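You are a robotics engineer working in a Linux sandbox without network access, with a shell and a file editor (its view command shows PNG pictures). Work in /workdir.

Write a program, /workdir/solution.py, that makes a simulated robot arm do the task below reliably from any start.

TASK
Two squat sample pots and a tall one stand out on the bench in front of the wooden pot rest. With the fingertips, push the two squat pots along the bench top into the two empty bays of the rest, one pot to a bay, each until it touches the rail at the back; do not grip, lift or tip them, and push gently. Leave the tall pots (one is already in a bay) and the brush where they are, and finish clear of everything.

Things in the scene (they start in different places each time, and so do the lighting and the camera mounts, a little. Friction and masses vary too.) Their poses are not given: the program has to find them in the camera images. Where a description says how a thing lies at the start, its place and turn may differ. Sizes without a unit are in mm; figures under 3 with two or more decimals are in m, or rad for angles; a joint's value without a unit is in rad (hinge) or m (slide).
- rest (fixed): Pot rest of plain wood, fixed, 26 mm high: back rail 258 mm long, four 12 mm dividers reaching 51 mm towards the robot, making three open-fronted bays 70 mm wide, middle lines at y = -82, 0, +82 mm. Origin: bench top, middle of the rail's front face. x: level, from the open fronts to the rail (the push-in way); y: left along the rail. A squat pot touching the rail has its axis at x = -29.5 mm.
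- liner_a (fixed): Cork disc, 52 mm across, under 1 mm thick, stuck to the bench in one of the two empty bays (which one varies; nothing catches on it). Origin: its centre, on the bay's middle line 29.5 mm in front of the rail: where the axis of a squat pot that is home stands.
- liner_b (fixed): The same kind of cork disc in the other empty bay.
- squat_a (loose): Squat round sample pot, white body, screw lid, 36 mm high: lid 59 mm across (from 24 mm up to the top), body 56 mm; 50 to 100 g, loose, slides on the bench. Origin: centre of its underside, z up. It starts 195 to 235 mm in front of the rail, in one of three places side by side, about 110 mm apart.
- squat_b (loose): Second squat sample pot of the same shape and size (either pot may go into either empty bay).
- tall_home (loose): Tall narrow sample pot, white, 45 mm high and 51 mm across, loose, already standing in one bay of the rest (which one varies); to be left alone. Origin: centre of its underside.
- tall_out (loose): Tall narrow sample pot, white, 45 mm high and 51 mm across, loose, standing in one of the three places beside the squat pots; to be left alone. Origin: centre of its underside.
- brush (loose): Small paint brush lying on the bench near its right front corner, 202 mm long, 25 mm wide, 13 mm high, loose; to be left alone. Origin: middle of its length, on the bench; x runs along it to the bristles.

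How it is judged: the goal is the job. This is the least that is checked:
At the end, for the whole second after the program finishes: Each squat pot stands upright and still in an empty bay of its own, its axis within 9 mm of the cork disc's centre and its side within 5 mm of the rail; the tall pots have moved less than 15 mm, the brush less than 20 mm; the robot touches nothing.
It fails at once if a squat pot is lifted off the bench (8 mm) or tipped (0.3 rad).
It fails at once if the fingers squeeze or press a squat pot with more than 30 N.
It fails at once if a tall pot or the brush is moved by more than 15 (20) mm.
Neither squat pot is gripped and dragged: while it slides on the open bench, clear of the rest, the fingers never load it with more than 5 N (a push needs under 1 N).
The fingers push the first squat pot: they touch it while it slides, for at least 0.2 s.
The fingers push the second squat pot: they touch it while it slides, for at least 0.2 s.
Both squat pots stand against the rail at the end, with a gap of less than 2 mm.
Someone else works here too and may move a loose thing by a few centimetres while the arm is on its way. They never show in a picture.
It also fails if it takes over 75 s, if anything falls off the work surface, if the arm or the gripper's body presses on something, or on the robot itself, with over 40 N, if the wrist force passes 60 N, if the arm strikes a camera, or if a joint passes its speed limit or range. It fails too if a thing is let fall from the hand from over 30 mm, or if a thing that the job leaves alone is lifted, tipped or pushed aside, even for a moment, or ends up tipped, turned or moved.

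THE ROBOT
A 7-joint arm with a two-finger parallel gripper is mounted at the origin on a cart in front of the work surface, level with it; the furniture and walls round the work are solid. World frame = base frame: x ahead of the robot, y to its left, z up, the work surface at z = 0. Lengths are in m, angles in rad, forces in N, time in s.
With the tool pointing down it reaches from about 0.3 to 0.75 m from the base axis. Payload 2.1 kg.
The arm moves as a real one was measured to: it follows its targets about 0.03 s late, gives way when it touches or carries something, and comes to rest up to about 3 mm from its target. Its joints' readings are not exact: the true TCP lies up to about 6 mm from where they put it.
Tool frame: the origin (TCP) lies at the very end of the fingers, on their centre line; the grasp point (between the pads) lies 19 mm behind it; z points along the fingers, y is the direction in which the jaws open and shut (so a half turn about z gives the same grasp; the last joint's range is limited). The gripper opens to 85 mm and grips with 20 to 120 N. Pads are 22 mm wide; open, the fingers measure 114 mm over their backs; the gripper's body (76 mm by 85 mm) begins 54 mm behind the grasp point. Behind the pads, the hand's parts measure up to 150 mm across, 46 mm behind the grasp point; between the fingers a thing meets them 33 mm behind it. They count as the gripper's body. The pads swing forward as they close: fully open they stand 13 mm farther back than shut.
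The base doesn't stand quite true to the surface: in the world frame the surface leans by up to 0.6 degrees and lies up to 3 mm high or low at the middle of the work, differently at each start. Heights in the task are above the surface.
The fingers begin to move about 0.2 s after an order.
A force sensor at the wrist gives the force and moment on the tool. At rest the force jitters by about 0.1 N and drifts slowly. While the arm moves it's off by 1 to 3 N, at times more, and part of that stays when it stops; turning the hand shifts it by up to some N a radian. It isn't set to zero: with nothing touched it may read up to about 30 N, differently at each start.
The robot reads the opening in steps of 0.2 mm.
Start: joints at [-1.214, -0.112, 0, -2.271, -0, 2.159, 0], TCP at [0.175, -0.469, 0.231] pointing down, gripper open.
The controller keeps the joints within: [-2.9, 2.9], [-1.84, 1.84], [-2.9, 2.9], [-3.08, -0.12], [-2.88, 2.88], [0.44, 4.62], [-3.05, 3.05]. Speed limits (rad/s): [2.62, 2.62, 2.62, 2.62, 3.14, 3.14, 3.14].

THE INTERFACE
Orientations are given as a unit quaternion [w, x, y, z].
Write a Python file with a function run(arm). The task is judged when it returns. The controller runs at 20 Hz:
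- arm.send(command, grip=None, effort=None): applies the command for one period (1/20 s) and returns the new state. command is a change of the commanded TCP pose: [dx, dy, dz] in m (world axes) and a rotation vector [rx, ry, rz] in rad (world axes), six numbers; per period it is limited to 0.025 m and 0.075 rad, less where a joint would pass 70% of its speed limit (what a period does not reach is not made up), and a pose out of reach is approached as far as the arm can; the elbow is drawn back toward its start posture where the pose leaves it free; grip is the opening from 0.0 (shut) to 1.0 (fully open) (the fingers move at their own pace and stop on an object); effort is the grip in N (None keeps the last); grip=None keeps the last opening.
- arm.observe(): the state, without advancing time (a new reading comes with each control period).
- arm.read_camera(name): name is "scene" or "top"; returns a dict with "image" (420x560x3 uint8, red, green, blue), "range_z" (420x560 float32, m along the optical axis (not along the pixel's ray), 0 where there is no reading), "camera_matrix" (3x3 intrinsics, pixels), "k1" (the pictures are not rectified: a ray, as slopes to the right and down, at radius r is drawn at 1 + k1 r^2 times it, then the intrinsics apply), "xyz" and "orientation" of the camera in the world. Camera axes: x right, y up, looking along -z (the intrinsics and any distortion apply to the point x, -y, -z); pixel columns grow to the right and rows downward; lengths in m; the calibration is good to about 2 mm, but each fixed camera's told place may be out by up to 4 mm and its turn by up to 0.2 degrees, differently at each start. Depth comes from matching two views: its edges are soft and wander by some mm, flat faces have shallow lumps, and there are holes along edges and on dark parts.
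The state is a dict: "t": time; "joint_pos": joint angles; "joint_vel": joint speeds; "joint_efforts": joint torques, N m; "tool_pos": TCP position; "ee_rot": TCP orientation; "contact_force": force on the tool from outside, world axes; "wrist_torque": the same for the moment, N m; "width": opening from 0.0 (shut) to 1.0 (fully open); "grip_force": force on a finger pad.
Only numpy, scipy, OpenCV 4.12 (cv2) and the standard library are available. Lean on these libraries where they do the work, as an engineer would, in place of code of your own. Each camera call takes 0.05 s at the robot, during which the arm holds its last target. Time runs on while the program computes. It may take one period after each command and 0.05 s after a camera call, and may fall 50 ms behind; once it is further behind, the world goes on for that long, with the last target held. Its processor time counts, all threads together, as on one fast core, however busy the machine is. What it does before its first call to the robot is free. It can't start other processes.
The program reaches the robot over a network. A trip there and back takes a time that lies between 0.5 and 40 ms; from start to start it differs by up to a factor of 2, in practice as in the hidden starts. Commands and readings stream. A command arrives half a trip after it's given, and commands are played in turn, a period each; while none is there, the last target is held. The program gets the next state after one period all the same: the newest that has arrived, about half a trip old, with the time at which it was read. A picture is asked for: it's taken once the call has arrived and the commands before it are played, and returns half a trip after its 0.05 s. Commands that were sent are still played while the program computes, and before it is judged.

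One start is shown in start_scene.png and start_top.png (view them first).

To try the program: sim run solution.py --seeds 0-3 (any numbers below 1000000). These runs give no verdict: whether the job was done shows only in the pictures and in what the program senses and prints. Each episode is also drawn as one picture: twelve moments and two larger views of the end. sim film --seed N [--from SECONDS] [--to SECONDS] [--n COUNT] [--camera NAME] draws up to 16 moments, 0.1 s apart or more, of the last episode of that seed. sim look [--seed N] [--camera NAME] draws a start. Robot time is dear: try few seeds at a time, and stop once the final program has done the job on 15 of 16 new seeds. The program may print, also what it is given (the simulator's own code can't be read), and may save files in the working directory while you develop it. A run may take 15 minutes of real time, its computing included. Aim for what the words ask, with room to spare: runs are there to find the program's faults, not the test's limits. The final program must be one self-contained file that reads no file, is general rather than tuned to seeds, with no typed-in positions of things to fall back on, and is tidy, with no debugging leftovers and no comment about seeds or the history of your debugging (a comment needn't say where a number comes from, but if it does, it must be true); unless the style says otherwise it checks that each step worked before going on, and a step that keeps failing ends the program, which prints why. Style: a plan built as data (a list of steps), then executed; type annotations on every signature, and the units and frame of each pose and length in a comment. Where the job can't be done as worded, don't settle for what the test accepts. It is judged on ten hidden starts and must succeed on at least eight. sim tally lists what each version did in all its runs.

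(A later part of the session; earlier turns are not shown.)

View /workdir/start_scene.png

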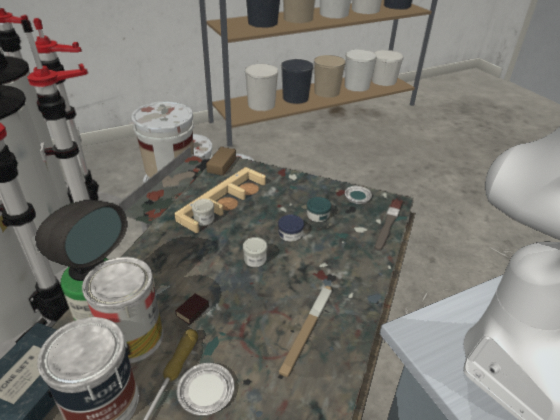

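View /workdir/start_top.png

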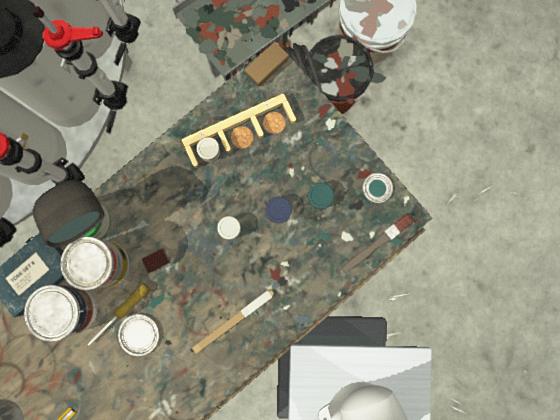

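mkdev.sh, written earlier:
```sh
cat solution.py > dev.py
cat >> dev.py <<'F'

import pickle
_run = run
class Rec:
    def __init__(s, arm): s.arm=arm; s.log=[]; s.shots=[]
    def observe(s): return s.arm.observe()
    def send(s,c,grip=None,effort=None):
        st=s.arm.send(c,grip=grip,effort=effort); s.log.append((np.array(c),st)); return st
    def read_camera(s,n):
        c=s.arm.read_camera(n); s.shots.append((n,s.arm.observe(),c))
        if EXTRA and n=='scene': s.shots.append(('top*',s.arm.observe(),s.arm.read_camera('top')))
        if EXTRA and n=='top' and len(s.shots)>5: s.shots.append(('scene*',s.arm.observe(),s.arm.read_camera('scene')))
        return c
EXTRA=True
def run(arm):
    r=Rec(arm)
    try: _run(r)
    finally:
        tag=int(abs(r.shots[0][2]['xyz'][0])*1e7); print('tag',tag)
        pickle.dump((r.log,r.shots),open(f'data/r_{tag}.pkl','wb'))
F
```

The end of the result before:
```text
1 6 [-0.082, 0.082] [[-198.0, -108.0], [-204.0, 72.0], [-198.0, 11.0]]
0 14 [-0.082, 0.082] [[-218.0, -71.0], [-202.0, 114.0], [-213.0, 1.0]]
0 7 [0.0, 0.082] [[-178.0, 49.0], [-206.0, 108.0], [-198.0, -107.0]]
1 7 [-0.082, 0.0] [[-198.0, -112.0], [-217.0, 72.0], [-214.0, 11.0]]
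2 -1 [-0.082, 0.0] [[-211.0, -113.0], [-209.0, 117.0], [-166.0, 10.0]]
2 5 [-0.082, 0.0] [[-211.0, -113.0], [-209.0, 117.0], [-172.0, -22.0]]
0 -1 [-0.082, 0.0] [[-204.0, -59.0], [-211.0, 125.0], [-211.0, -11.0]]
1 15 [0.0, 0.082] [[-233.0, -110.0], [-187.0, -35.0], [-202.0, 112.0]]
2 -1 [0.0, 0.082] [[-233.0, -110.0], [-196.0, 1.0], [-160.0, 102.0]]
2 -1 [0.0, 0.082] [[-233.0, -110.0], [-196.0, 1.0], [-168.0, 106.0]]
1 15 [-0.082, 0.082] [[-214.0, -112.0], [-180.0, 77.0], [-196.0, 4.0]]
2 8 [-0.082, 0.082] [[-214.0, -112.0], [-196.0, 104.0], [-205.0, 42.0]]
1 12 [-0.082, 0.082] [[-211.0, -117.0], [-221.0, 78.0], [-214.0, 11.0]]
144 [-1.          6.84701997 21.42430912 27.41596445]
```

```bash
cd /workdir; rm data/r_*; sh mkdev.sh; sim run dev.py --seeds 7-7 > o.txt;  sim run dev.py --seeds 12-15 >> o.txt; grep -E "^seed|peaks|pots \[|failed|Done|Stopp|shift|tag" o.txt | uniq; grep -B2 failed o.txt
```

```text
seed 7: ran (46.07 s, 1.35 s of it while the program computed)
  peaks (forces smoothed over 0.04 s; joint_speed as a share of its limit): {'wrist_N': 5.59, 'joint_speed': 0.46}
        pots [[-216.3, -102.3], [-210.7, 124.7], [-211.5, -11.5], [-30.5, 82.3]] [-0.082, 0.0]
        pots [[-105.4, -79.6], [-210.7, 124.7], [-211.4, -11.5], [-30.6, 82.4]] [-0.082, 0.0]
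        shift [ 2.1 -1.9]
        pots [[-29.7, -82.3], [-210.7, 124.7], [-211.4, -11.5], [-30.5, 82.4]] [-0.082, 0.0]
        pots [[-29.6, -82.3], [-210.7, 124.7], [-211.4, -11.5], [-30.6, 82.4]] [-0.082, 0.0]
        pots [[-29.6, -82.3], [-94.8, -2.0], [-211.4, -11.5], [-30.6, 82.4]] [-0.082, 0.0]
        shift [ 1.4 -0.5]
        pots [[-29.6, -82.3], [-29.7, 0.8], [-211.5, -11.5], [-30.6, 82.4]] [-0.082, 0.0]
    Done: both squat pots stand at the rail.
    tag 3085067
seed 7 drawn, picture: /workdir/pics/film_29_7.png
seed 12: ran (44.64 s, 1.45 s of it while the program computed)
  peaks (forces smoothed over 0.04 s; joint_speed as a share of its limit): {'wrist_N': 5.46, 'joint_speed': 0.4}
        pots [[-198.2, -108.3], [-197.8, 107.5], [-197.8, 10.7], [-30.4, 0.1]] [-0.082, 0.082]
        pots [[-106.5, -77.7], [-197.8, 107.5], [-197.8, 10.7], [-30.4, 0.1]] [-0.082, 0.082]
        shift [ 3.7 -3.1]
        pots [[-29.8, -82.4], [-197.8, 107.5], [-197.8, 10.7], [-30.4, 0.1]] [-0.082, 0.082]
        pots [[-29.9, -82.4], [-197.8, 107.5], [-197.8, 10.7], [-30.4, 0.1]] [-0.082, 0.082]
        pots [[-29.9, -82.3], [-104.2, 80.4], [-197.8, 10.7], [-30.4, 0.1]] [-0.082, 0.082]
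        shift [ 3.3 -2. ]
        pots [[-29.9, -82.3], [-29.8, 82.5], [-197.8, 10.7], [-30.3, 0.1]] [-0.082, 0.082]
    Done: both squat pots stand at the rail.
    tag 2851730
seed 13: ran (50.23 s, 1.28 s of it while the program computed)
  peaks (forces smoothed over 0.04 s; joint_speed as a share of its limit): {'wrist_N': 5.63, 'joint_speed': 0.46}
        pots [[-233.4, -109.7], [-195.5, 1.0], [-202.2, 112.2], [-30.2, -82.0]] [0.0, 0.082]
        pots [[-233.4, -109.7], [-97.2, 83.6], [-202.2, 112.2], [-30.2, -82.0]] [0.0, 0.082]
        shift [ 2.7 -0.2]
        pots [[-233.4, -109.7], [-29.5, 81.5], [-202.2, 112.2], [-30.2, -82.0]] [0.0, 0.082]
        pots [[-233.4, -109.7], [-29.6, 81.5], [-202.3, 112.1], [-30.2, -82.0]] [0.0, 0.082]
        pots [[-104.4, 0.6], [-29.6, 81.5], [-202.3, 112.2], [-30.2, -82.0]] [0.0, 0.082]
        shift [ 3.2 -0.2]
        pots [[-29.7, -0.2], [-29.6, 81.5], [-202.2, 112.2], [-30.2, -82.0]] [0.0, 0.082]
    Done: both squat pots stand at the rail.
    tag 3200825
seed 14: ran (48.34 s, 1.32 s of it while the program computed)
  peaks (forces smoothed over 0.04 s; joint_speed as a share of its limit): {'wrist_N': 5.15, 'joint_speed': 0.48}
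        pots [[-212.9, -1.8], [-195.4, 107.3], [-229.0, -102.3], [-30.6, 82.2]] [-0.082, 0.0]
        pots [[-106.1, -74.7], [-195.4, 107.3], [-229.0, -102.3], [-30.7, 82.2]] [-0.082, 0.0]
        shift [ 5.4 -5.9]
        pots [[-29.5, -81.3], [-195.4, 107.3], [-229.0, -102.3], [-30.7, 82.2]] [-0.082, 0.0]
        pots [[-29.4, -81.3], [-195.4, 107.3], [-229.0, -102.3], [-30.7, 82.2]] [-0.082, 0.0]
        pots [[-29.4, -81.3], [-105.1, -1.1], [-229.0, -102.3], [-30.7, 82.1]] [-0.082, 0.0]
        shift [ 5.4 -5.2]
        pots [[-29.4, -81.2], [-29.4, 0.3], [-229.0, -102.3], [-30.6, 82.2]] [-0.082, 0.0]
    Done: both squat pots stand at the rail.
    tag 2823844
seed 15: ran (46.78 s, 1.25 s of it while the program computed)
  peaks (forces smoothed over 0.04 s; joint_speed as a share of its limit): {'wrist_N': 5.7, 'joint_speed': 0.47}
        pots [[-216.6, 10.6], [-214.3, 123.4], [-221.6, -112.3], [-29.9, -83.4]] [0.0, 0.082]
        pots [[-107.1, 4.1], [-214.2, 123.4], [-221.6, -112.3], [-30.0, -83.4]] [0.0, 0.082]
        shift [ 3.9 -3.1]
        pots [[-29.0, 0.1], [-214.3, 123.4], [-221.6, -112.3], [-29.9, -83.4]] [0.0, 0.082]
        pots [[-29.0, 0.1], [-214.2, 123.4], [-221.7, -112.3], [-29.9, -83.4]] [0.0, 0.082]
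        pots [[-29.0, 0.1], [-104.7, 81.5], [-221.7, -112.3], [-29.9, -83.4]] [0.0, 0.082]
        shift [ 3.8 -2.6]
        pots [[-29.1, 0.1], [-29.6, 82.9], [-221.7, -112.4], [-29.9, -83.4]] [0.0, 0.082]
    Done: both squat pots stand at the rail.
    tag 2885246
seed 12 drawn, picture: /workdir/pics/film_33_12.png
seed 13 drawn, picture: /workdir/pics/film_33_13.png
seed 14 drawn, picture: /workdir/pics/film_33_14.png
seed 15 drawn, picture: /workdir/pics/film_33_15.png
```

```bash
cd /workdir; rm data/r_*; for mode in 0 1; do cp solution.py fake$mode.py; cat >> fake$mode.py <<E

_hover=hover_behind_pot; _n=[0]
def hover_behind_pot(job):
    _n[0]+=1
    if _n[0]==1:
        t=job.route.track; t[:,:2]+=np.linspace(1,0,len(t))[:,None]*0.03*unit(t[0,2]+(0.8 if $mode==0 else 1.8))
        if $mode==1:
            job.hand.travel(job.poses(t[:1], HOVER_Z, job.route.standoff)[0]); return
    _hover(job)
E
sim run fake$mode.py --seeds $((16+mode))-$((16+mode)) | grep -E "^seed|peaks|pots \[|failed|Done|Stopp|seen" | uniq | head -40; done
```

```bash
cd /workdir; grep -v '#DEV' solution.py
```

```text
seed 16: ran (57.28 s, 1.12 s of it while the program computed)
  peaks (forces smoothed over 0.04 s; joint_speed as a share of its limit): {'wrist_N': 5.74, 'joint_speed': 0.4}
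        pots [[-220.7, -106.1], [-229.1, 110.5], [-223.7, 1.7], [-29.9, 0.2]] [-0.082, 0.082]
    'pot 1: hover behind it' failed: another pot has been moved; trying again
        pots [[-220.7, -106.1], [-229.1, 110.5], [-223.6, 1.6], [-29.9, 0.2]] [-0.082, 0.082]
        seen here 0.44 any 0.44 gone False
    'pot 1: lower the fingers' failed: another pot has been moved; trying again
        pots [[-220.7, -106.1], [-229.1, 110.5], [-223.7, 1.7], [-29.9, 0.2]] [-0.082, 0.082]
        seen here 0.43 any 0.43 gone False
        seen here 0.08 any 0.14 gone False
        seen here 0.30 any 0.30 gone False
        seen here 0.26 any 0.26 gone False
        seen here 0.24 any 0.24 gone False
        pots [[-109.2, -82.4], [-229.1, 110.5], [-223.6, 1.6], [-29.9, 0.2]] [-0.082, 0.082]
        seen here 0.39 any 0.39 gone False
        seen here 0.25 any 0.25 gone False
        pots [[-29.4, -82.0], [-229.1, 110.5], [-223.7, 1.6], [-29.9, 0.2]] [-0.082, 0.082]
        pots [[-29.4, -82.0], [-229.2, 110.5], [-223.7, 1.6], [-29.9, 0.2]] [-0.082, 0.082]
        seen here 0.49 any 0.49 gone False
        seen here 0.13 any 0.13 gone False
        seen here 0.22 any 0.22 gone False
        seen here 0.21 any 0.21 gone False
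        seen here 0.17 any 0.17 gone False
        pots [[-29.4, -82.0], [-105.3, 81.3], [-223.6, 1.6], [-29.9, 0.2]] [-0.082, 0.082]
        seen here 0.43 any 0.43 gone False
        seen here 0.17 any 0.17 gone False
        pots [[-29.4, -82.1], [-29.2, 82.4], [-223.7, 1.7], [-29.9, 0.2]] [-0.082, 0.082]
    Done: both squat pots stand at the rail.
seed 16 drawn, picture: /workdir/pics/film_34_16.png
seed 17: ran (59.23 s, 0.92 s of it while the program computed)
  peaks (forces smoothed over 0.04 s; joint_speed as a share of its limit): {'wrist_N': 4.83, 'joint_speed': 0.47}
        pots [[-217.2, 1.3], [-211.7, 100.1], [-203.3, -115.4], [-30.1, -0.4]] [-0.082, 0.082]
        seen here 0.07 any 0.12 gone False
        seen here 0.16 any 0.16 gone False
        seen here 0.19 any 0.19 gone False
        seen here 0.16 any 0.16 gone False
        pots [[-217.2, 1.3], [-104.3, 66.6], [-203.3, -115.3], [-30.1, -0.4]] [-0.082, 0.082]
        seen here 0.48 any 0.48 gone False
        seen here 0.10 any 0.10 gone False
        pots [[-217.2, 1.3], [-29.3, 76.5], [-203.3, -115.4], [-30.2, -0.4]] [-0.082, 0.082]
        seen here 0.49 any 0.49 gone False
        seen here 0.11 any 0.16 gone False
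        seen here 0.22 any 0.29 gone False
        seen here 0.16 any 0.31 gone False
    'pot 2: push it to the gate' failed: the pot is not where it should be; trying again
        pots [[-128.0, -47.0], [-29.2, 76.5], [-203.4, -115.3], [-30.1, -0.5]] [-0.082, 0.082]
    'pot 2: hover behind it' failed: another pot has been moved; trying again
        pots [[-128.0, -47.0], [-29.3, 76.5], [-203.3, -115.4], [-30.1, -0.5]] [-0.082, 0.082]
        seen here 0.51 any 0.51 gone False
        seen here 0.15 any 0.20 gone False
        seen here 0.35 any 0.35 gone False
        seen here 0.23 any 0.29 gone False
        seen here 0.24 any 0.24 gone False
        pots [[-96.2, -69.7], [-29.2, 76.5], [-203.3, -115.3], [-30.2, -0.4]] [-0.082, 0.082]
        seen here 0.42 any 0.42 gone False
        seen here 0.25 any 0.25 gone False
        pots [[-28.8, -77.3], [-29.2, 76.4], [-203.4, -115.3], [-30.1, -0.5]] [-0.082, 0.082]
    Done: both squat pots stand at the rail.
seed 17 drawn, picture: /workdir/pics/film_35_17.png
```

```text
"""Push the two squat pots into the empty bays of the pot rest.

The fingers, part open, form a notch that steers a round pot without being able
to grip it. Each pot is pushed twice: along a curve to a "gate" in front of its
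bay, and from there in until the rail is felt. The top camera maps the bench with
the arm parked before and after each push; where the pot stops at the gate shows
how far arm and camera disagree. While the arm hides the pots from above, the
scene camera checks that nobody has moved them.

Lengths are in m, angles in rad, forces in N, times in s. Frames:
  world  the robot's base frame; things are where the top camera puts them in it
  rest   origin in the middle of the rail's front face, x into the bays, y left
A hand pose is [x, y, z, yaw] of the TCP (world), fingers down, pushing along yaw.
"""
from __future__ import annotations

from collections import Counter
from dataclasses import dataclass, field
from functools import partial
from itertools import product
from typing import Any, Callable

import cv2
import numpy as np
from scipy import ndimage
from scipy.interpolate import BPoly
from scipy.spatial.transform import Rotation

Array = np.ndarray


@dataclass(frozen=True)
class Disc:
    """An upright cylinder's size."""
    radius: float  # m
    bottom: float  # m above the bench
    top: float     # m above the bench


SQUAT_LID = Disc(0.0295, 0.024, 0.036)
TALL_POT = Disc(0.0255, 0.0, 0.045)
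CORK = Disc(0.026, 0.0, 0.0)

# The rest: m, rest frame.
BAY_YS = (-0.082, 0.0, 0.082)
DIVIDER_YS = (-0.123, -0.041, 0.041, 0.123)
DIVIDER_LENGTH, DIVIDER_WIDTH = 0.051, 0.012
RAIL_LENGTH, RAIL_WIDTH, REST_HEIGHT = 0.258, 0.016, 0.026
HOME_X = -SQUAT_LID.radius  # axis of a pot that touches the rail
MOUTH_X = -0.062            # a pot's axis must be on the bay's middle line from here on
GATE_XS = (-0.105, -0.095, -0.085)  # where a pot may stop to be measured before it goes in

# The hand: m, along (ahead) and across the push direction, from the TCP.
FULL_OPENING, NOTCH_OPENING = 0.085, 0.034
PAD_AHEAD = 0.011
FINGER_ACROSS = NOTCH_OPENING / 2 + 0.0145
BODY_RADIUS = 0.075
POT_AHEAD = PAD_AHEAD + float(np.sqrt(SQUAT_LID.radius ** 2 - (NOTCH_OPENING / 2) ** 2))
STANDOFF, GATE_STANDOFF = 0.018, 0.010  # gap to the pot while the fingers go down
LEAST_GAP, GOOD_GAP = 0.005, 0.030  # clearance to other things

# Hand poses: m and rad, world frame.
PUSH_Z, CLEAR_Z, HOVER_Z = 0.015, 0.080, 0.105  # pushing; above the pots; out of the scene camera's way
PARK = np.array([0.40, -0.22, 0.13, 0.1])  # the arm hides none of the work from here

# Speeds: m/s, and rad/s for turns.
TRAVEL_SPEED, LOWER_SPEED, PUSH_SPEED, ENTRY_SPEED, CREEP_SPEED = 0.45, 0.09, 0.05, 0.03, 0.008
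TRAVEL_TURN, PUSH_TURN = 1.1, 0.6

# Changes of the wrist force: N.
BUMP_FORCE, RAIL_FORCE = 8.0, 4.0

PERIOD = 0.05      # s
TIME_LIMIT = 67.0  # s; no step starts later, which leaves time to get clear
MAX_TRIES = 4

# Map of the arm's reach on the bench: m, world frame; rows run along x, columns along y.
MAP_CELL = 0.002
MAP_CORNER = np.array([0.14, -0.24])
MAP_XY = MAP_CORNER + MAP_CELL * np.moveaxis(np.mgrid[:360, :480], 0, -1)


class StepFailed(Exception):
    """A step's check did not pass; the message says why."""


def require(condition: bool, why: str) -> None:
    if not condition:
        raise StepFailed(why)


def unit(yaw: float | Array) -> Array:
    """Level unit vector(s) at the angle yaw (rad)."""
    return np.stack([np.cos(yaw), np.sin(yaw)], axis=-1)


def patch(reach: float, cell: float) -> Array:
    """Square grid of xy offsets (m) out to +-reach (m), cell (m) apart."""
    n = round(reach / cell)
    return cell * np.moveaxis(np.mgrid[-n:n + 1, -n:n + 1], 0, -1)


def on_map(layer: Array, xy: Array) -> Array:
    """Values of a map layer at xy (m, world)."""
    cells = np.moveaxis((xy - MAP_CORNER) / MAP_CELL, -1, 0)
    return ndimage.map_coordinates(layer, cells, order=1, mode="nearest")


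@dataclass(frozen=True)
class Rest:
    origin: Array  # xy, m, world
    yaw: float     # rad, world

    def to_world(self, xy: Array) -> Array:
        """m, rest frame -> m, world."""
        return self.origin + np.asarray(xy) @ unit(self.yaw + np.array([0, np.pi / 2]))

    def from_world(self, xy: Array) -> Array:
        """m, world -> m, rest frame."""
        return (xy - self.origin) @ unit(self.yaw + np.array([0, np.pi / 2])).T

    def home(self, bay_y: float) -> Array:
        """Centre (m, world) of the cork disc in the bay at bay_y (m, rest frame)."""
        return self.to_world([HOME_X, bay_y])


# ---------------------------------------------------------------- seeing

class View:
    """One picture, addressed by place on the bench (xy: m, world; z: m above the bench)."""

    def __init__(self, shot: dict[str, Any], bench: Array | None = None) -> None:
        self.eye = np.asarray(shot["xyz"])  # m, world
        self.axes = Rotation.from_quat(shot["orientation"], scalar_first=True).as_matrix() * [1, -1, -1]
        self.matrix, self.k1 = np.asarray(shot["camera_matrix"]), shot["k1"]
        self.image, self.range_z = shot["image"].astype(np.float32), shot["range_z"]
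        # The bench as this camera sees it: world z (m) = bench . [x, y, 1].
        self.bench = self._fit_bench() if bench is None else bench

    def _fit_bench(self) -> Array:
        rows, cols = np.nonzero(self.range_z[::4, ::4])
        pixels = 4.0 * np.c_[cols, rows]
        rays = cv2.undistortPoints(pixels[:, None], self.matrix, np.array([self.k1, 0, 0, 0]))[:, 0]
        points = self.eye + np.c_[rays, np.ones(len(rays))] * self.range_z[4 * rows, 4 * cols, None] @ self.axes.T
        points = points[np.all((points[:, :2] > MAP_XY[40, 0]) & (points[:, :2] < MAP_XY[-1, -1]), axis=1)]
        basis, plane = np.c_[points[:, :2], np.ones(len(points))], np.zeros(3)
        for band in (0.02, 0.01, 0.006, 0.005):  # m
            near = np.abs(points[:, 2] - basis @ plane) < band
            require(near.sum() > 200, "the bench top is not in view")
            plane = np.linalg.lstsq(basis[near], points[near, 2], rcond=None)[0]
        return plane

    def _project(self, xy: Array, z: float) -> tuple[Array, Array]:
        """Pixels of a grid of places, and their range (m) along the optical axis."""
        world_z = xy @ self.bench[:2] + self.bench[2] + z
        local = (np.dstack([xy, world_z]) - self.eye) @ self.axes
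        slopes = local[..., :2] / local[..., 2:]
        slopes *= 1 + self.k1 * np.sum(slopes ** 2, axis=-1, keepdims=True)
        return (slopes @ self.matrix[:2, :2].T + self.matrix[:2, 2]).astype(np.float32), local[..., 2]

    def colours(self, xy: Array, z: float) -> Array:
        """RGB seen towards a grid of places."""
        return cv2.remap(self.image, self._project(xy, z)[0], None, cv2.INTER_LINEAR)

    def tints(self, xy: Array, z: float) -> Array:
        """Two log colour ratios, which shading hardly changes, and the log brightness."""
        red, green, blue = np.moveaxis(np.log(self.colours(xy, z) + 8), -1, 0)
        return np.dstack([red - green, blue - green, green])

    def heights(self, xy: Array, z: float) -> Array:
        """Height (m above the bench) of what is seen towards a grid of places; NaN in holes."""
        pixels, expected = self._project(xy, z)
        seen = cv2.remap(self.range_z, pixels, None, cv2.INTER_NEAREST)
        eye_height = self.eye[2] - self.bench @ [*self.eye[:2], 1]
        return np.where(seen > 0, z + (eye_height - z) * (1 - seen / expected), np.nan)

    def height_map(self) -> Array:
        """Smoothed heights (m above the bench) over MAP_XY, holes filled from their rims."""
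        raw = self.heights(MAP_XY, REST_HEIGHT)
        nearest = ndimage.distance_transform_edt(np.isnan(raw), return_distances=False, return_indices=True)
        return ndimage.gaussian_filter(np.clip(raw[tuple(nearest)], -0.01, 0.3), 1.0)

    def tint_of(self, xy: Array, disc: Disc) -> Array:
        """Tint of the middle of a disc at xy (m, world)."""
        return np.median(self.tints(xy + patch(0.010, 0.002), disc.top), axis=(0, 1))

    def find_disc(self, near: Array, reach: float, disc: Disc, tint: Array,
                  shadowed: bool = False) -> tuple[Array, float]:
        """Centre (m, world) of a disc within reach (m) of near, and how well its outline shows (0..1)."""
        cell, edge = 0.001, 0.0025  # m
        around = patch(disc.radius + 0.028, cell)
        # In the plane of the top face, the side wall sweeps the outline towards the camera.
        sweep = (self.eye[:2] - near) * (disc.top - disc.bottom) / (self.eye[2] - disc.bottom)
        along = np.clip(around @ sweep / max(sweep @ sweep, 1e-12), 0, 1)
        inside = (disc.radius - np.linalg.norm(around - along[..., None] * sweep, axis=-1)) / edge
        ring = inside * np.exp(-inside ** 2 / 2)
        kernel = ring.clip(min=0) / ring.clip(min=0).sum() - ring.clip(max=0) / ring.clip(max=0).sum()
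        offsets = patch(around.max() + reach, cell)
        weights = [1, 1, 0.04 if shadowed else 0.15]
        unlike = np.linalg.norm((self.tints(near + offsets, disc.top) - tint) * weights, axis=-1)
        likeness = np.exp(-0.5 * (unlike / (0.4 * max(np.linalg.norm(tint[:2]), 0.25))) ** 2)
        score = cv2.matchTemplate(likeness.astype(np.float32), kernel.astype(np.float32), cv2.TM_CCORR)
        peak = np.array(ndimage.center_of_mass(np.clip(score - 0.9 * score.max(), 0, None) + 1e-12))
        return near + cell * (peak - (np.array(score.shape) - 1) / 2), float(score.max())

    def shows_gone(self, xy: Array, disc: Disc) -> bool:
        """Whether the camera sees past where the top of a pot at xy (m, world) should be."""
        offsets = patch(disc.radius, 0.002)
        on_top = np.linalg.norm(offsets, axis=-1) < disc.radius - 0.008
        return bool(np.mean(self.heights(xy + offsets, disc.top)[on_top] < disc.top - 0.018) > 0.15)


def rest_shape(xy: Array) -> Array:
    """Which of the points xy (m, rest frame) lie on the wood."""
    x, y = xy[..., 0], xy[..., 1]
    rail = (x >= 0) & (x <= RAIL_WIDTH) & (np.abs(y) <= RAIL_LENGTH / 2)
    on_divider_line = np.abs(y[..., None] - DIVIDER_YS).min(axis=-1) <= DIVIDER_WIDTH / 2
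    return rail | (on_divider_line & (x < 0) & (x >= -DIVIDER_LENGTH))


def find_rest(top: View, heights: Array) -> tuple[Rest, list[float]]:
    """The rest, and the middle lines (m, rest frame) of its empty bays, right one first."""
    rgb = top.colours(MAP_XY, REST_HEIGHT)
    yellow = np.clip((rgb[..., :2].min(axis=-1) - rgb[..., 2]) / 50, 0, 1)
    wood = (yellow * ((heights > 0.006) & (heights < 0.05))).astype(np.float32)
    around, fits = patch(0.144, MAP_CELL), []
    for yaw in np.radians(np.arange(-60, 81, 2.5)):
        shape = rest_shape(Rest(np.zeros(2), yaw).from_world(around)).astype(np.float32)
        kernel = (shape - cv2.blur(shape, (13, 13))) / shape.sum()
        _, score, _, (col, row) = cv2.minMaxLoc(cv2.filter2D(wood, -1, kernel))
        fits.append((score, Rest(MAP_XY[row, col], yaw)))
    score, rough = max(fits, key=lambda fit: fit[0])
    require(score > 0.15, "the pot rest is not in view")

    bays = [y for y in BAY_YS if on_map(heights, rough.home(y) + patch(0.01, MAP_CELL)).mean() < 0.02]
    require(len(bays) == 2, f"{len(bays)} bays are empty, not 2")
    corks = [top.find_disc(rough.home(y), 0.012, CORK, top.tint_of(rough.home(y), CORK)) for y in bays]
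    (right, left), scores = zip(*corks)
    span = left - right
    require(min(scores) > 0.3 and abs(np.linalg.norm(span) - (bays[1] - bays[0])) < 0.004,
            "the cork discs are not where the rest's shape puts them")
    yaw = float(np.arctan2(-span[0], span[1]))
    return Rest((left + right) / 2 - Rest(np.zeros(2), yaw).home(np.mean(bays)), yaw), bays


def find_pots(top: View, heights: Array, rest: Rest) -> tuple[list[Array], list[Array]]:
    """Axes (m, world) of the squat pots, right one first, and of the tall pots."""
    local = rest.from_world(MAP_XY)
    in_front = (local[..., 0] > -0.33) & (local[..., 0] < -0.012) & (np.abs(local[..., 1]) < 0.21)
    core = np.linalg.norm(patch(0.02, MAP_CELL), axis=-1) <= 0.02
    level = cv2.filter2D(heights, -1, core / core.sum()) * in_front * (ndimage.maximum_filter(heights, 25) < 0.065)
    tall_top = Disc(TALL_POT.radius, TALL_POT.top, TALL_POT.top)
    squat, tall = [], []
    for xy in MAP_XY[(level == ndimage.maximum_filter(level, 25)) & (level > 0.022)]:
        tint = top.tint_of(xy, SQUAT_LID)
        squat_xy, squat_score = top.find_disc(xy, 0.016, SQUAT_LID, tint)
        tall_xy, tall_score = top.find_disc(xy, 0.016, tall_top, tint)
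        if squat_score > max(tall_score, 0.35):
            squat.append(squat_xy)
        elif tall_score > 0.35:
            tall.append(tall_xy)
    require(len(squat) == 2 and len(tall) == 2, f"saw {len(squat)} squat and {len(tall)} tall pots, not 2 of each")
    return sorted(squat, key=lambda xy: rest.from_world(xy)[1]), tall


# ---------------------------------------------------------------- routing

@dataclass(frozen=True)
class Route:
    """The way of one push."""
    track: Array     # rows of [x, y, push direction] of the pot's axis: m and rad, world
    bay_y: float     # m, rest frame
    standoff: float  # m between notch and pot before the push
    cost: float


def is_home(rest: Rest, pot: Array, bay_y: float) -> bool:
    """Whether a squat pot at pot (m, world) is at the rail in the bay at bay_y (m, rest frame)."""
    x, y = rest.from_world(pot)
    return bool(x > HOME_X - 0.0015 and abs(y - bay_y) < 0.007)


def is_at_gate(rest: Rest, pot: Array, bay_y: float) -> bool:
    """Whether a squat pot at pot (m, world) can go into the bay without the hand turning."""
    x, y = rest.from_world(pot)
    return bool(x > GATE_XS[0] - 0.02 and abs(y - bay_y) < max(0.007, 0.004 + 0.4 * (MOUTH_X - x)))


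def hand_poses(track: Array, z: float, gap: float = 0.0) -> Array:
    """Hand poses at height z (m) with the notch gap (m) behind each place of a track (as in Route)."""
    return np.c_[track[:, :2] - (POT_AHEAD + gap) * unit(track[:, 2]), np.full(len(track), z), track[:, 2]]


def candidate_tracks(rest: Rest, pot: Array, bay_y: float) -> list[Array]:
    """Smooth tracks (as in Route) from pot (m, world) that end before the bay, pointing into it."""
    start, share, tracks = rest.from_world(pot), np.linspace(0, 1, 60), []
    swings = np.radians(np.arange(-60, 61, 12))
    for gate_x, swing, lead, tail in product(GATE_XS, swings, (0.25, 0.45, 0.65), (0.15, 0.25, 0.4)):
        gate = np.array([gate_x, bay_y])
        bearing, length = np.arctan2(*(gate - start)[::-1]), np.linalg.norm(gate - start)
        knots = [start, start + lead * length * unit(bearing + swing), gate - [tail * length, 0], gate]
        curve = BPoly(np.array(knots)[:, None], [0, 1])
        heading = np.unwrap(np.arctan2(*curve(share, 1).T[::-1]))
        if np.abs(heading).max() < np.radians(105):
            tracks.append(np.c_[rest.to_world(curve(share)), rest.yaw + heading])
< truncated lines 306-340 >
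..., float(cost)))
    return min(routes, key=lambda route: route.cost, default=None)


# ---------------------------------------------------------------- moving

class Hand:
    """Moves the TCP through hand poses (m and rad, world), trimming away the arm's sag."""

    TRIM = 0.08  # share of the tracking error made up each period
    LAG = 2      # periods by which the readings trail the commands

    def __init__(self, arm: Any) -> None:
        self.arm, self.state = arm, arm.observe()
        self.targets = [self.pose] * (self.LAG + 1)  # the latest is last

    @property
    def pose(self) -> Array:
        """Measured hand pose."""
        ahead = Rotation.from_quat(self.state["ee_rot"], scalar_first=True).apply([1, 0, 0])
        return np.array([*self.state["tool_pos"], np.arctan2(ahead[1], ahead[0])])

    @property
    def target(self) -> Array:
        """Latest commanded hand pose."""
        return self.targets[-1]

    @property
    def force(self) -> Array:
        """Wrist force (N, world), with the sensor's offset."""
        return np.asarray(self.state["contact_force"])

    def tick(self, pose: Array, grip: float | None = None) -> None:
        """Command a hand pose for one period."""
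        due = self.targets[-self.LAG]
        turn_error = (Rotation.from_euler("xz", [np.pi, due[3]])
                      * Rotation.from_quat(self.state["ee_rot"], scalar_first=True).inv()).as_rotvec()
        error = np.r_[due[:3] - self.state["tool_pos"], turn_error]
        step = pose - self.target
        self.state = self.arm.send(np.r_[step[:3], 0, 0, step[3]] + self.TRIM * error, grip=grip)
        self.targets = self.targets[1:] + [pose]

    def hold(self, seconds: float, grip: float | None = None) -> None:
        for _ in range(round(seconds / PERIOD)):
            self.tick(self.target, grip)

    def follow(self, poses: Array, speed: float, turn: float = PUSH_TURN,
               stop: Callable[[], bool] = lambda: False) -> bool:
        """Go through hand poses at up to speed (m/s) and turn (rad/s); False if stop cut it short."""
        path = np.vstack([self.target, poses])
        legs = np.diff(path, axis=0)
        seconds = np.hypot(np.linalg.norm(legs[:, :3], axis=1) / speed, legs[:, 3] / turn)
        times = np.r_[0, np.cumsum(seconds + 1e-9)]
        ramp = 9 if speed > PUSH_SPEED else 5  # periods over which starts, corners and stops are rounded
        ticks = PERIOD * np.arange(-ramp, times[-1] / PERIOD + ramp + 1)
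        samples = np.stack([np.interp(ticks, times, column) for column in path.T], axis=1)
        for pose in np.lib.stride_tricks.sliding_window_view(samples, ramp, axis=0).mean(axis=-1)[2:]:
            self.tick(pose)
            if stop():
                return False
        return True

    def feels(self, limit: float, along: Array | None = None) -> Callable[[], bool]:
        """A test for the wrist force changing by limit (N) from now, in all or against along (unit, world)."""
        zero = self.force
        if along is None:
            return lambda: bool(np.linalg.norm(self.force - zero) > limit)
        return lambda: bool((zero - self.force) @ along > limit)

    def travel(self, goal: Array) -> None:
        """Rise above the pots if need be, then go to a hand pose."""
        above = np.array([*self.target[:2], max(self.target[2], CLEAR_Z + 0.02), self.target[3]])
        require(self.follow([above, goal], TRAVEL_SPEED, TRAVEL_TURN, self.feels(25.0)), "the hand hit something")
        self.hold(0.2)
        require(np.linalg.norm(self.pose[:3] - goal[:3]) < 0.008, "the hand did not get where it was sent")


# ---------------------------------------------------------------- the job

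@dataclass
class Job:
    """The robot and what is known so far. Places are xy in m, world, unless said otherwise."""
    hand: Hand
    benches: dict[str, Array] = field(default_factory=dict)  # each camera's bench plane, as in View
    rest: Rest | None = None
    bays: list[float] = field(default_factory=list)  # empty at the start: y, m, rest frame
    heights: Array | None = None                     # over MAP_XY, m above the bench
    squat: list[Array] = field(default_factory=list)
    tall: list[Array] = field(default_factory=list)
    route: Route | None = None                       # of the push in hand
    bystanders: list[tuple[Array, Disc]] = field(default_factory=list)  # the pots it leaves alone
    lid_tint: Array | None = None                    # of the pushed pot, in the scene camera
    scene_shift: Array | None = None                 # the scene camera's places minus world, m
    hand_shift: Array = field(default_factory=lambda: np.zeros(2))  # the arm's own places minus world, m
    left_at: Array | None = None                     # where the notch left the pot at the gate
    alarms: list[Array] = field(default_factory=list)  # TCP places (xyz, m, world) of past side alarms

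    def view(self, camera: str) -> View:
        view = View(self.hand.arm.read_camera(camera), self.benches.get(camera))
        self.benches[camera] = view.bench
        return view

    def poses(self, track: Array, z: float, gap: float = 0.0) -> Array:
        """As hand_poses, corrected to the arm's own readings."""
        return hand_poses(track, z, gap) + [*self.hand_shift, 0, 0]

    def in_bay(self, xs: list[float]) -> Array:
        """Hand poses that put the pot's axis at xs (m, rest frame) on its bay's middle line."""
        return self.poses(np.array([[*self.rest.to_world([x, self.route.bay_y]), self.rest.yaw] for x in xs]), PUSH_Z)

    def notch(self) -> Array:
        """Where the axis of a pot lying in the notch should be."""
        pose = self.hand.pose
        return pose[:2] + POT_AHEAD * unit(pose[3]) - self.hand_shift

    def waiting(self) -> list[tuple[Array, float]]:
        """Squat pots not yet home, each with its bay (m, rest frame); their ways do not cross."""
        pots = [pot for pot in self.squat if not any(is_home(self.rest, pot, y) for y in self.bays)]
        bays = [y for y in self.bays if not any(is_home(self.rest, pot, y) for pot in self.squat)]
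        return list(zip(pots, bays))

    def at_gate(self) -> list[tuple[Array, float]]:
        """Those of the waiting pots that are ready to go in."""
        return [(pot, y) for pot, y in self.waiting() if is_at_gate(self.rest, pot, y)]

    def pots_home(self) -> int:
        return len(self.bays) - len(self.waiting())

    def side_alarm(self, expected: Array, tolerance: float) -> str | None:
        """What the scene camera shows amiss: the pushed pot over tolerance (m) from expected, or another moved."""
        scene, expected = self.view("scene"), expected + self.scene_shift
        if any(scene.shows_gone(xy + self.scene_shift, disc) for xy, disc in self.bystanders):
            return "another pot has been moved"
        # The hand may hide most of the lid, so only a plainly better match elsewhere counts.
        here, anywhere = (scene.find_disc(expected, reach, SQUAT_LID, self.lid_tint, shadowed=True)[1]
                          for reach in (tolerance, 0.06))
        if (anywhere > 0.15 and here < 0.65 * anywhere) or scene.shows_gone(expected, SQUAT_LID):
            return "the pot is not where it should be"
        return None

    def check_pots(self, expected: Array, tolerance: float) -> None:
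        """Fail on a side alarm, unless a fresh look from above has led back to where it was raised before."""
        alarm, place = self.side_alarm(expected, tolerance), self.hand.target[:3]
        if alarm and all(np.linalg.norm(place - earlier) > 0.003 for earlier in self.alarms):
            self.alarms.append(place)
            raise StepFailed(alarm)


def form_notch(job: Job) -> None:
    """Set the fingers to the pushing gap on the way to the parking place."""
    job.hand.hold(PERIOD, grip=NOTCH_OPENING / FULL_OPENING)
    job.hand.travel(PARK)
    require(abs(job.hand.state["width"] * FULL_OPENING - NOTCH_OPENING) < 0.003, "the fingers did not reach their gap")


def survey_rest(job: Job) -> None:
    top = job.view("top")
    job.rest, job.bays = find_rest(top, top.height_map())


def look_at_pots(job: Job) -> None:
    """Map the bench and the pots from above, with the arm parked."""
    top = job.view("top")
    job.heights = top.height_map()
    job.squat, job.tall = find_pots(top, job.heights, job.rest)


def choose_route(job: Job) -> None:
    """Pick a pot at its gate, or else the one with the best way there, and learn its look from the side."""
    scene = job.view("scene")
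    pots = [(xy, SQUAT_LID) for xy in job.squat] + [(xy, TALL_POT) for xy in job.tall]
    options = []
    for pot, bay_y in job.at_gate() or job.waiting():
        others = [(xy, disc) for xy, disc in pots if xy is not pot]
        route = plan_route(job.rest, job.heights, pot, others, bay_y)
        if route is not None:
            options.append((route, others))
    require(bool(options), "no squat pot has a free way to its bay")
    job.route, job.bystanders = min(options, key=lambda option: option[0].cost)
    pot = job.route.track[0, :2]
    job.lid_tint = scene.tint_of(pot, SQUAT_LID)
    seen, score = scene.find_disc(pot, 0.025, SQUAT_LID, job.lid_tint, shadowed=True)
    job.scene_shift = seen - pot
    require(score > 0.15 and np.linalg.norm(job.scene_shift) < 0.02, "the cameras disagree about the pot")


def hover_behind_pot(job: Job) -> None:
    """Bring the fingers above their starting place, and see that nothing was moved meanwhile."""
    start = job.route.track[:1]
    job.hand.travel(job.poses(start, HOVER_Z, job.route.standoff)[0])
    job.check_pots(start[0, :2], 0.006)


def lower_fingers(job: Job) -> None:
    hand, start = job.hand, job.route.track[:1]
    down = hand.follow(job.poses(start, PUSH_Z, job.route.standoff), LOWER_SPEED, stop=hand.feels(BUMP_FORCE))
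    require(down, "the fingers came down on something")
    job.check_pots(start[0, :2], 0.008)


def push_to_gate(job: Job) -> None:
    """Push along the route, looking on the way for signs that the pot has left the notch."""
    hand = job.hand
    for part in np.array_split(job.route.track, 3):
        free = hand.follow(job.poses(part, PUSH_Z), PUSH_SPEED, stop=hand.feels(BUMP_FORCE))
        require(free, "the pot or the fingers ran into something on the open bench")
        job.check_pots(job.notch(), 0.014)
    hand.hold(0.2)
    job.left_at = job.notch()


def measure_at_gate(job: Job) -> None:
    """See that the pot got to the gate; it lay in the notch, so its place corrects the arm's."""
    look_at_pots(job)
    error = min((job.left_at - pot for pot in job.squat), key=np.linalg.norm)
    require(np.linalg.norm(job.hand_shift + error) < 0.018, "the pot is not where the fingers left it")
    job.hand_shift = job.hand_shift + error
    require(bool(job.at_gate()), "the pot is not lined up with its bay")


def push_to_rail(job: Job) -> None:
    """Push into the bay, then creep until the rail pushes back."""
    hand, start_x = job.hand, job.rest.from_world(job.route.track[0, :2])[0]  # m, rest frame
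    xs = [x for x in (MOUTH_X, HOME_X - 0.006) if x > start_x] or [start_x - 0.005]
    entry = np.vstack([job.poses(job.route.track[:1], PUSH_Z, 0.005), job.in_bay(xs)])
    require(hand.follow(entry, ENTRY_SPEED, stop=hand.feels(BUMP_FORCE)), "the pot caught on a divider")
    hand.hold(0.15)
    rail = hand.feels(RAIL_FORCE, np.r_[unit(job.rest.yaw), 0])
    require(not hand.follow(job.in_bay([HOME_X + 0.012]), CREEP_SPEED, stop=rail), "the rail was not felt")


def get_clear(job: Job) -> None:
    """Draw the fingers back from the pot if they are down, then rise and park."""
    hand = job.hand
    if hand.target[2] < SQUAT_LID.top:
        back = hand.target - [*(0.007 * unit(hand.target[3])), 0, 0]
        hand.follow([back], PUSH_SPEED)
    if not np.allclose(hand.target, PARK):
        hand.travel(PARK)


def confirm_home(job: Job, count: int) -> None:
    """See that count squat pots stand at the rail."""
    look_at_pots(job)
    require(job.pots_home() >= count, "a pot is not at the rail")


@dataclass(frozen=True)
class Step:
    name: str
    action: Callable[[Job], None]  # raises StepFailed unless it worked
    retry_from: str                # the step to go back to, after getting clear, if it fails
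    needed: Callable[[Job], bool] = lambda job: True


def pot_steps(count: int) -> list[Step]:
    """The steps that bring the number of squat pots at home up to count."""
    def not_home(job: Job) -> bool:
        return job.pots_home() < count

    def not_at_gate(job: Job) -> bool:
        return not_home(job) and not job.at_gate()

    look = f"pot {count}: look at the pots"
    table = [("choose a route to the gate", choose_route, not_at_gate),
             ("hover behind it", hover_behind_pot, not_at_gate),
             ("lower the fingers", lower_fingers, not_at_gate),
             ("push it to the gate", push_to_gate, not_at_gate),
             ("leave it at the gate", get_clear, not_at_gate),
             ("measure it at the gate", measure_at_gate, not_at_gate),
             ("check the way in", choose_route, not_home),
             ("hover at the gate", hover_behind_pot, not_home),
             ("lower the fingers at the gate", lower_fingers, not_home),
             ("push it to the rail", push_to_rail, not_home),
             ("leave it at the rail", get_clear, not_home),
             ("confirm it is home", partial(confirm_home, count=count), not_home)]
    return [Step(look, look_at_pots, look),
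            *(Step(f"pot {count}: {name}", action, look, needed) for name, action, needed in table)]


def build_plan() -> list[Step]:
    return [Step("form the notch", form_notch, "form the notch"),
            Step("survey the rest", survey_rest, "survey the rest"),
            *pot_steps(1),
            *pot_steps(2)]


def execute(plan: list[Step], job: Job) -> None:
    """Do the steps in turn; raises StepFailed when one keeps failing or time is up."""
    names, failures, index = [step.name for step in plan], Counter(), 0
    while index < len(plan):
        step, index = plan[index], index + 1
        if not step.needed(job):
            continue
        require(job.hand.state["t"] < TIME_LIMIT, f"time is up before '{step.name}'")
        try:
            step.action(job)
        except StepFailed as why:
            failures[step.name] += 1
            require(failures[step.name] < MAX_TRIES, f"'{step.name}' failed {MAX_TRIES} times: {why}")
            print(f"'{step.name}' failed: {why}; trying again")
            get_clear(job)
            index = names.index(step.retry_from)


def run(arm: Any) -> None:
    job = Job(Hand(arm))
    try:
        execute(build_plan(), job)
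        print("Done: both squat pots stand at the rail.")
    except StepFailed as why:
        print(f"Stopped: {why}")
        get_clear(job)
```

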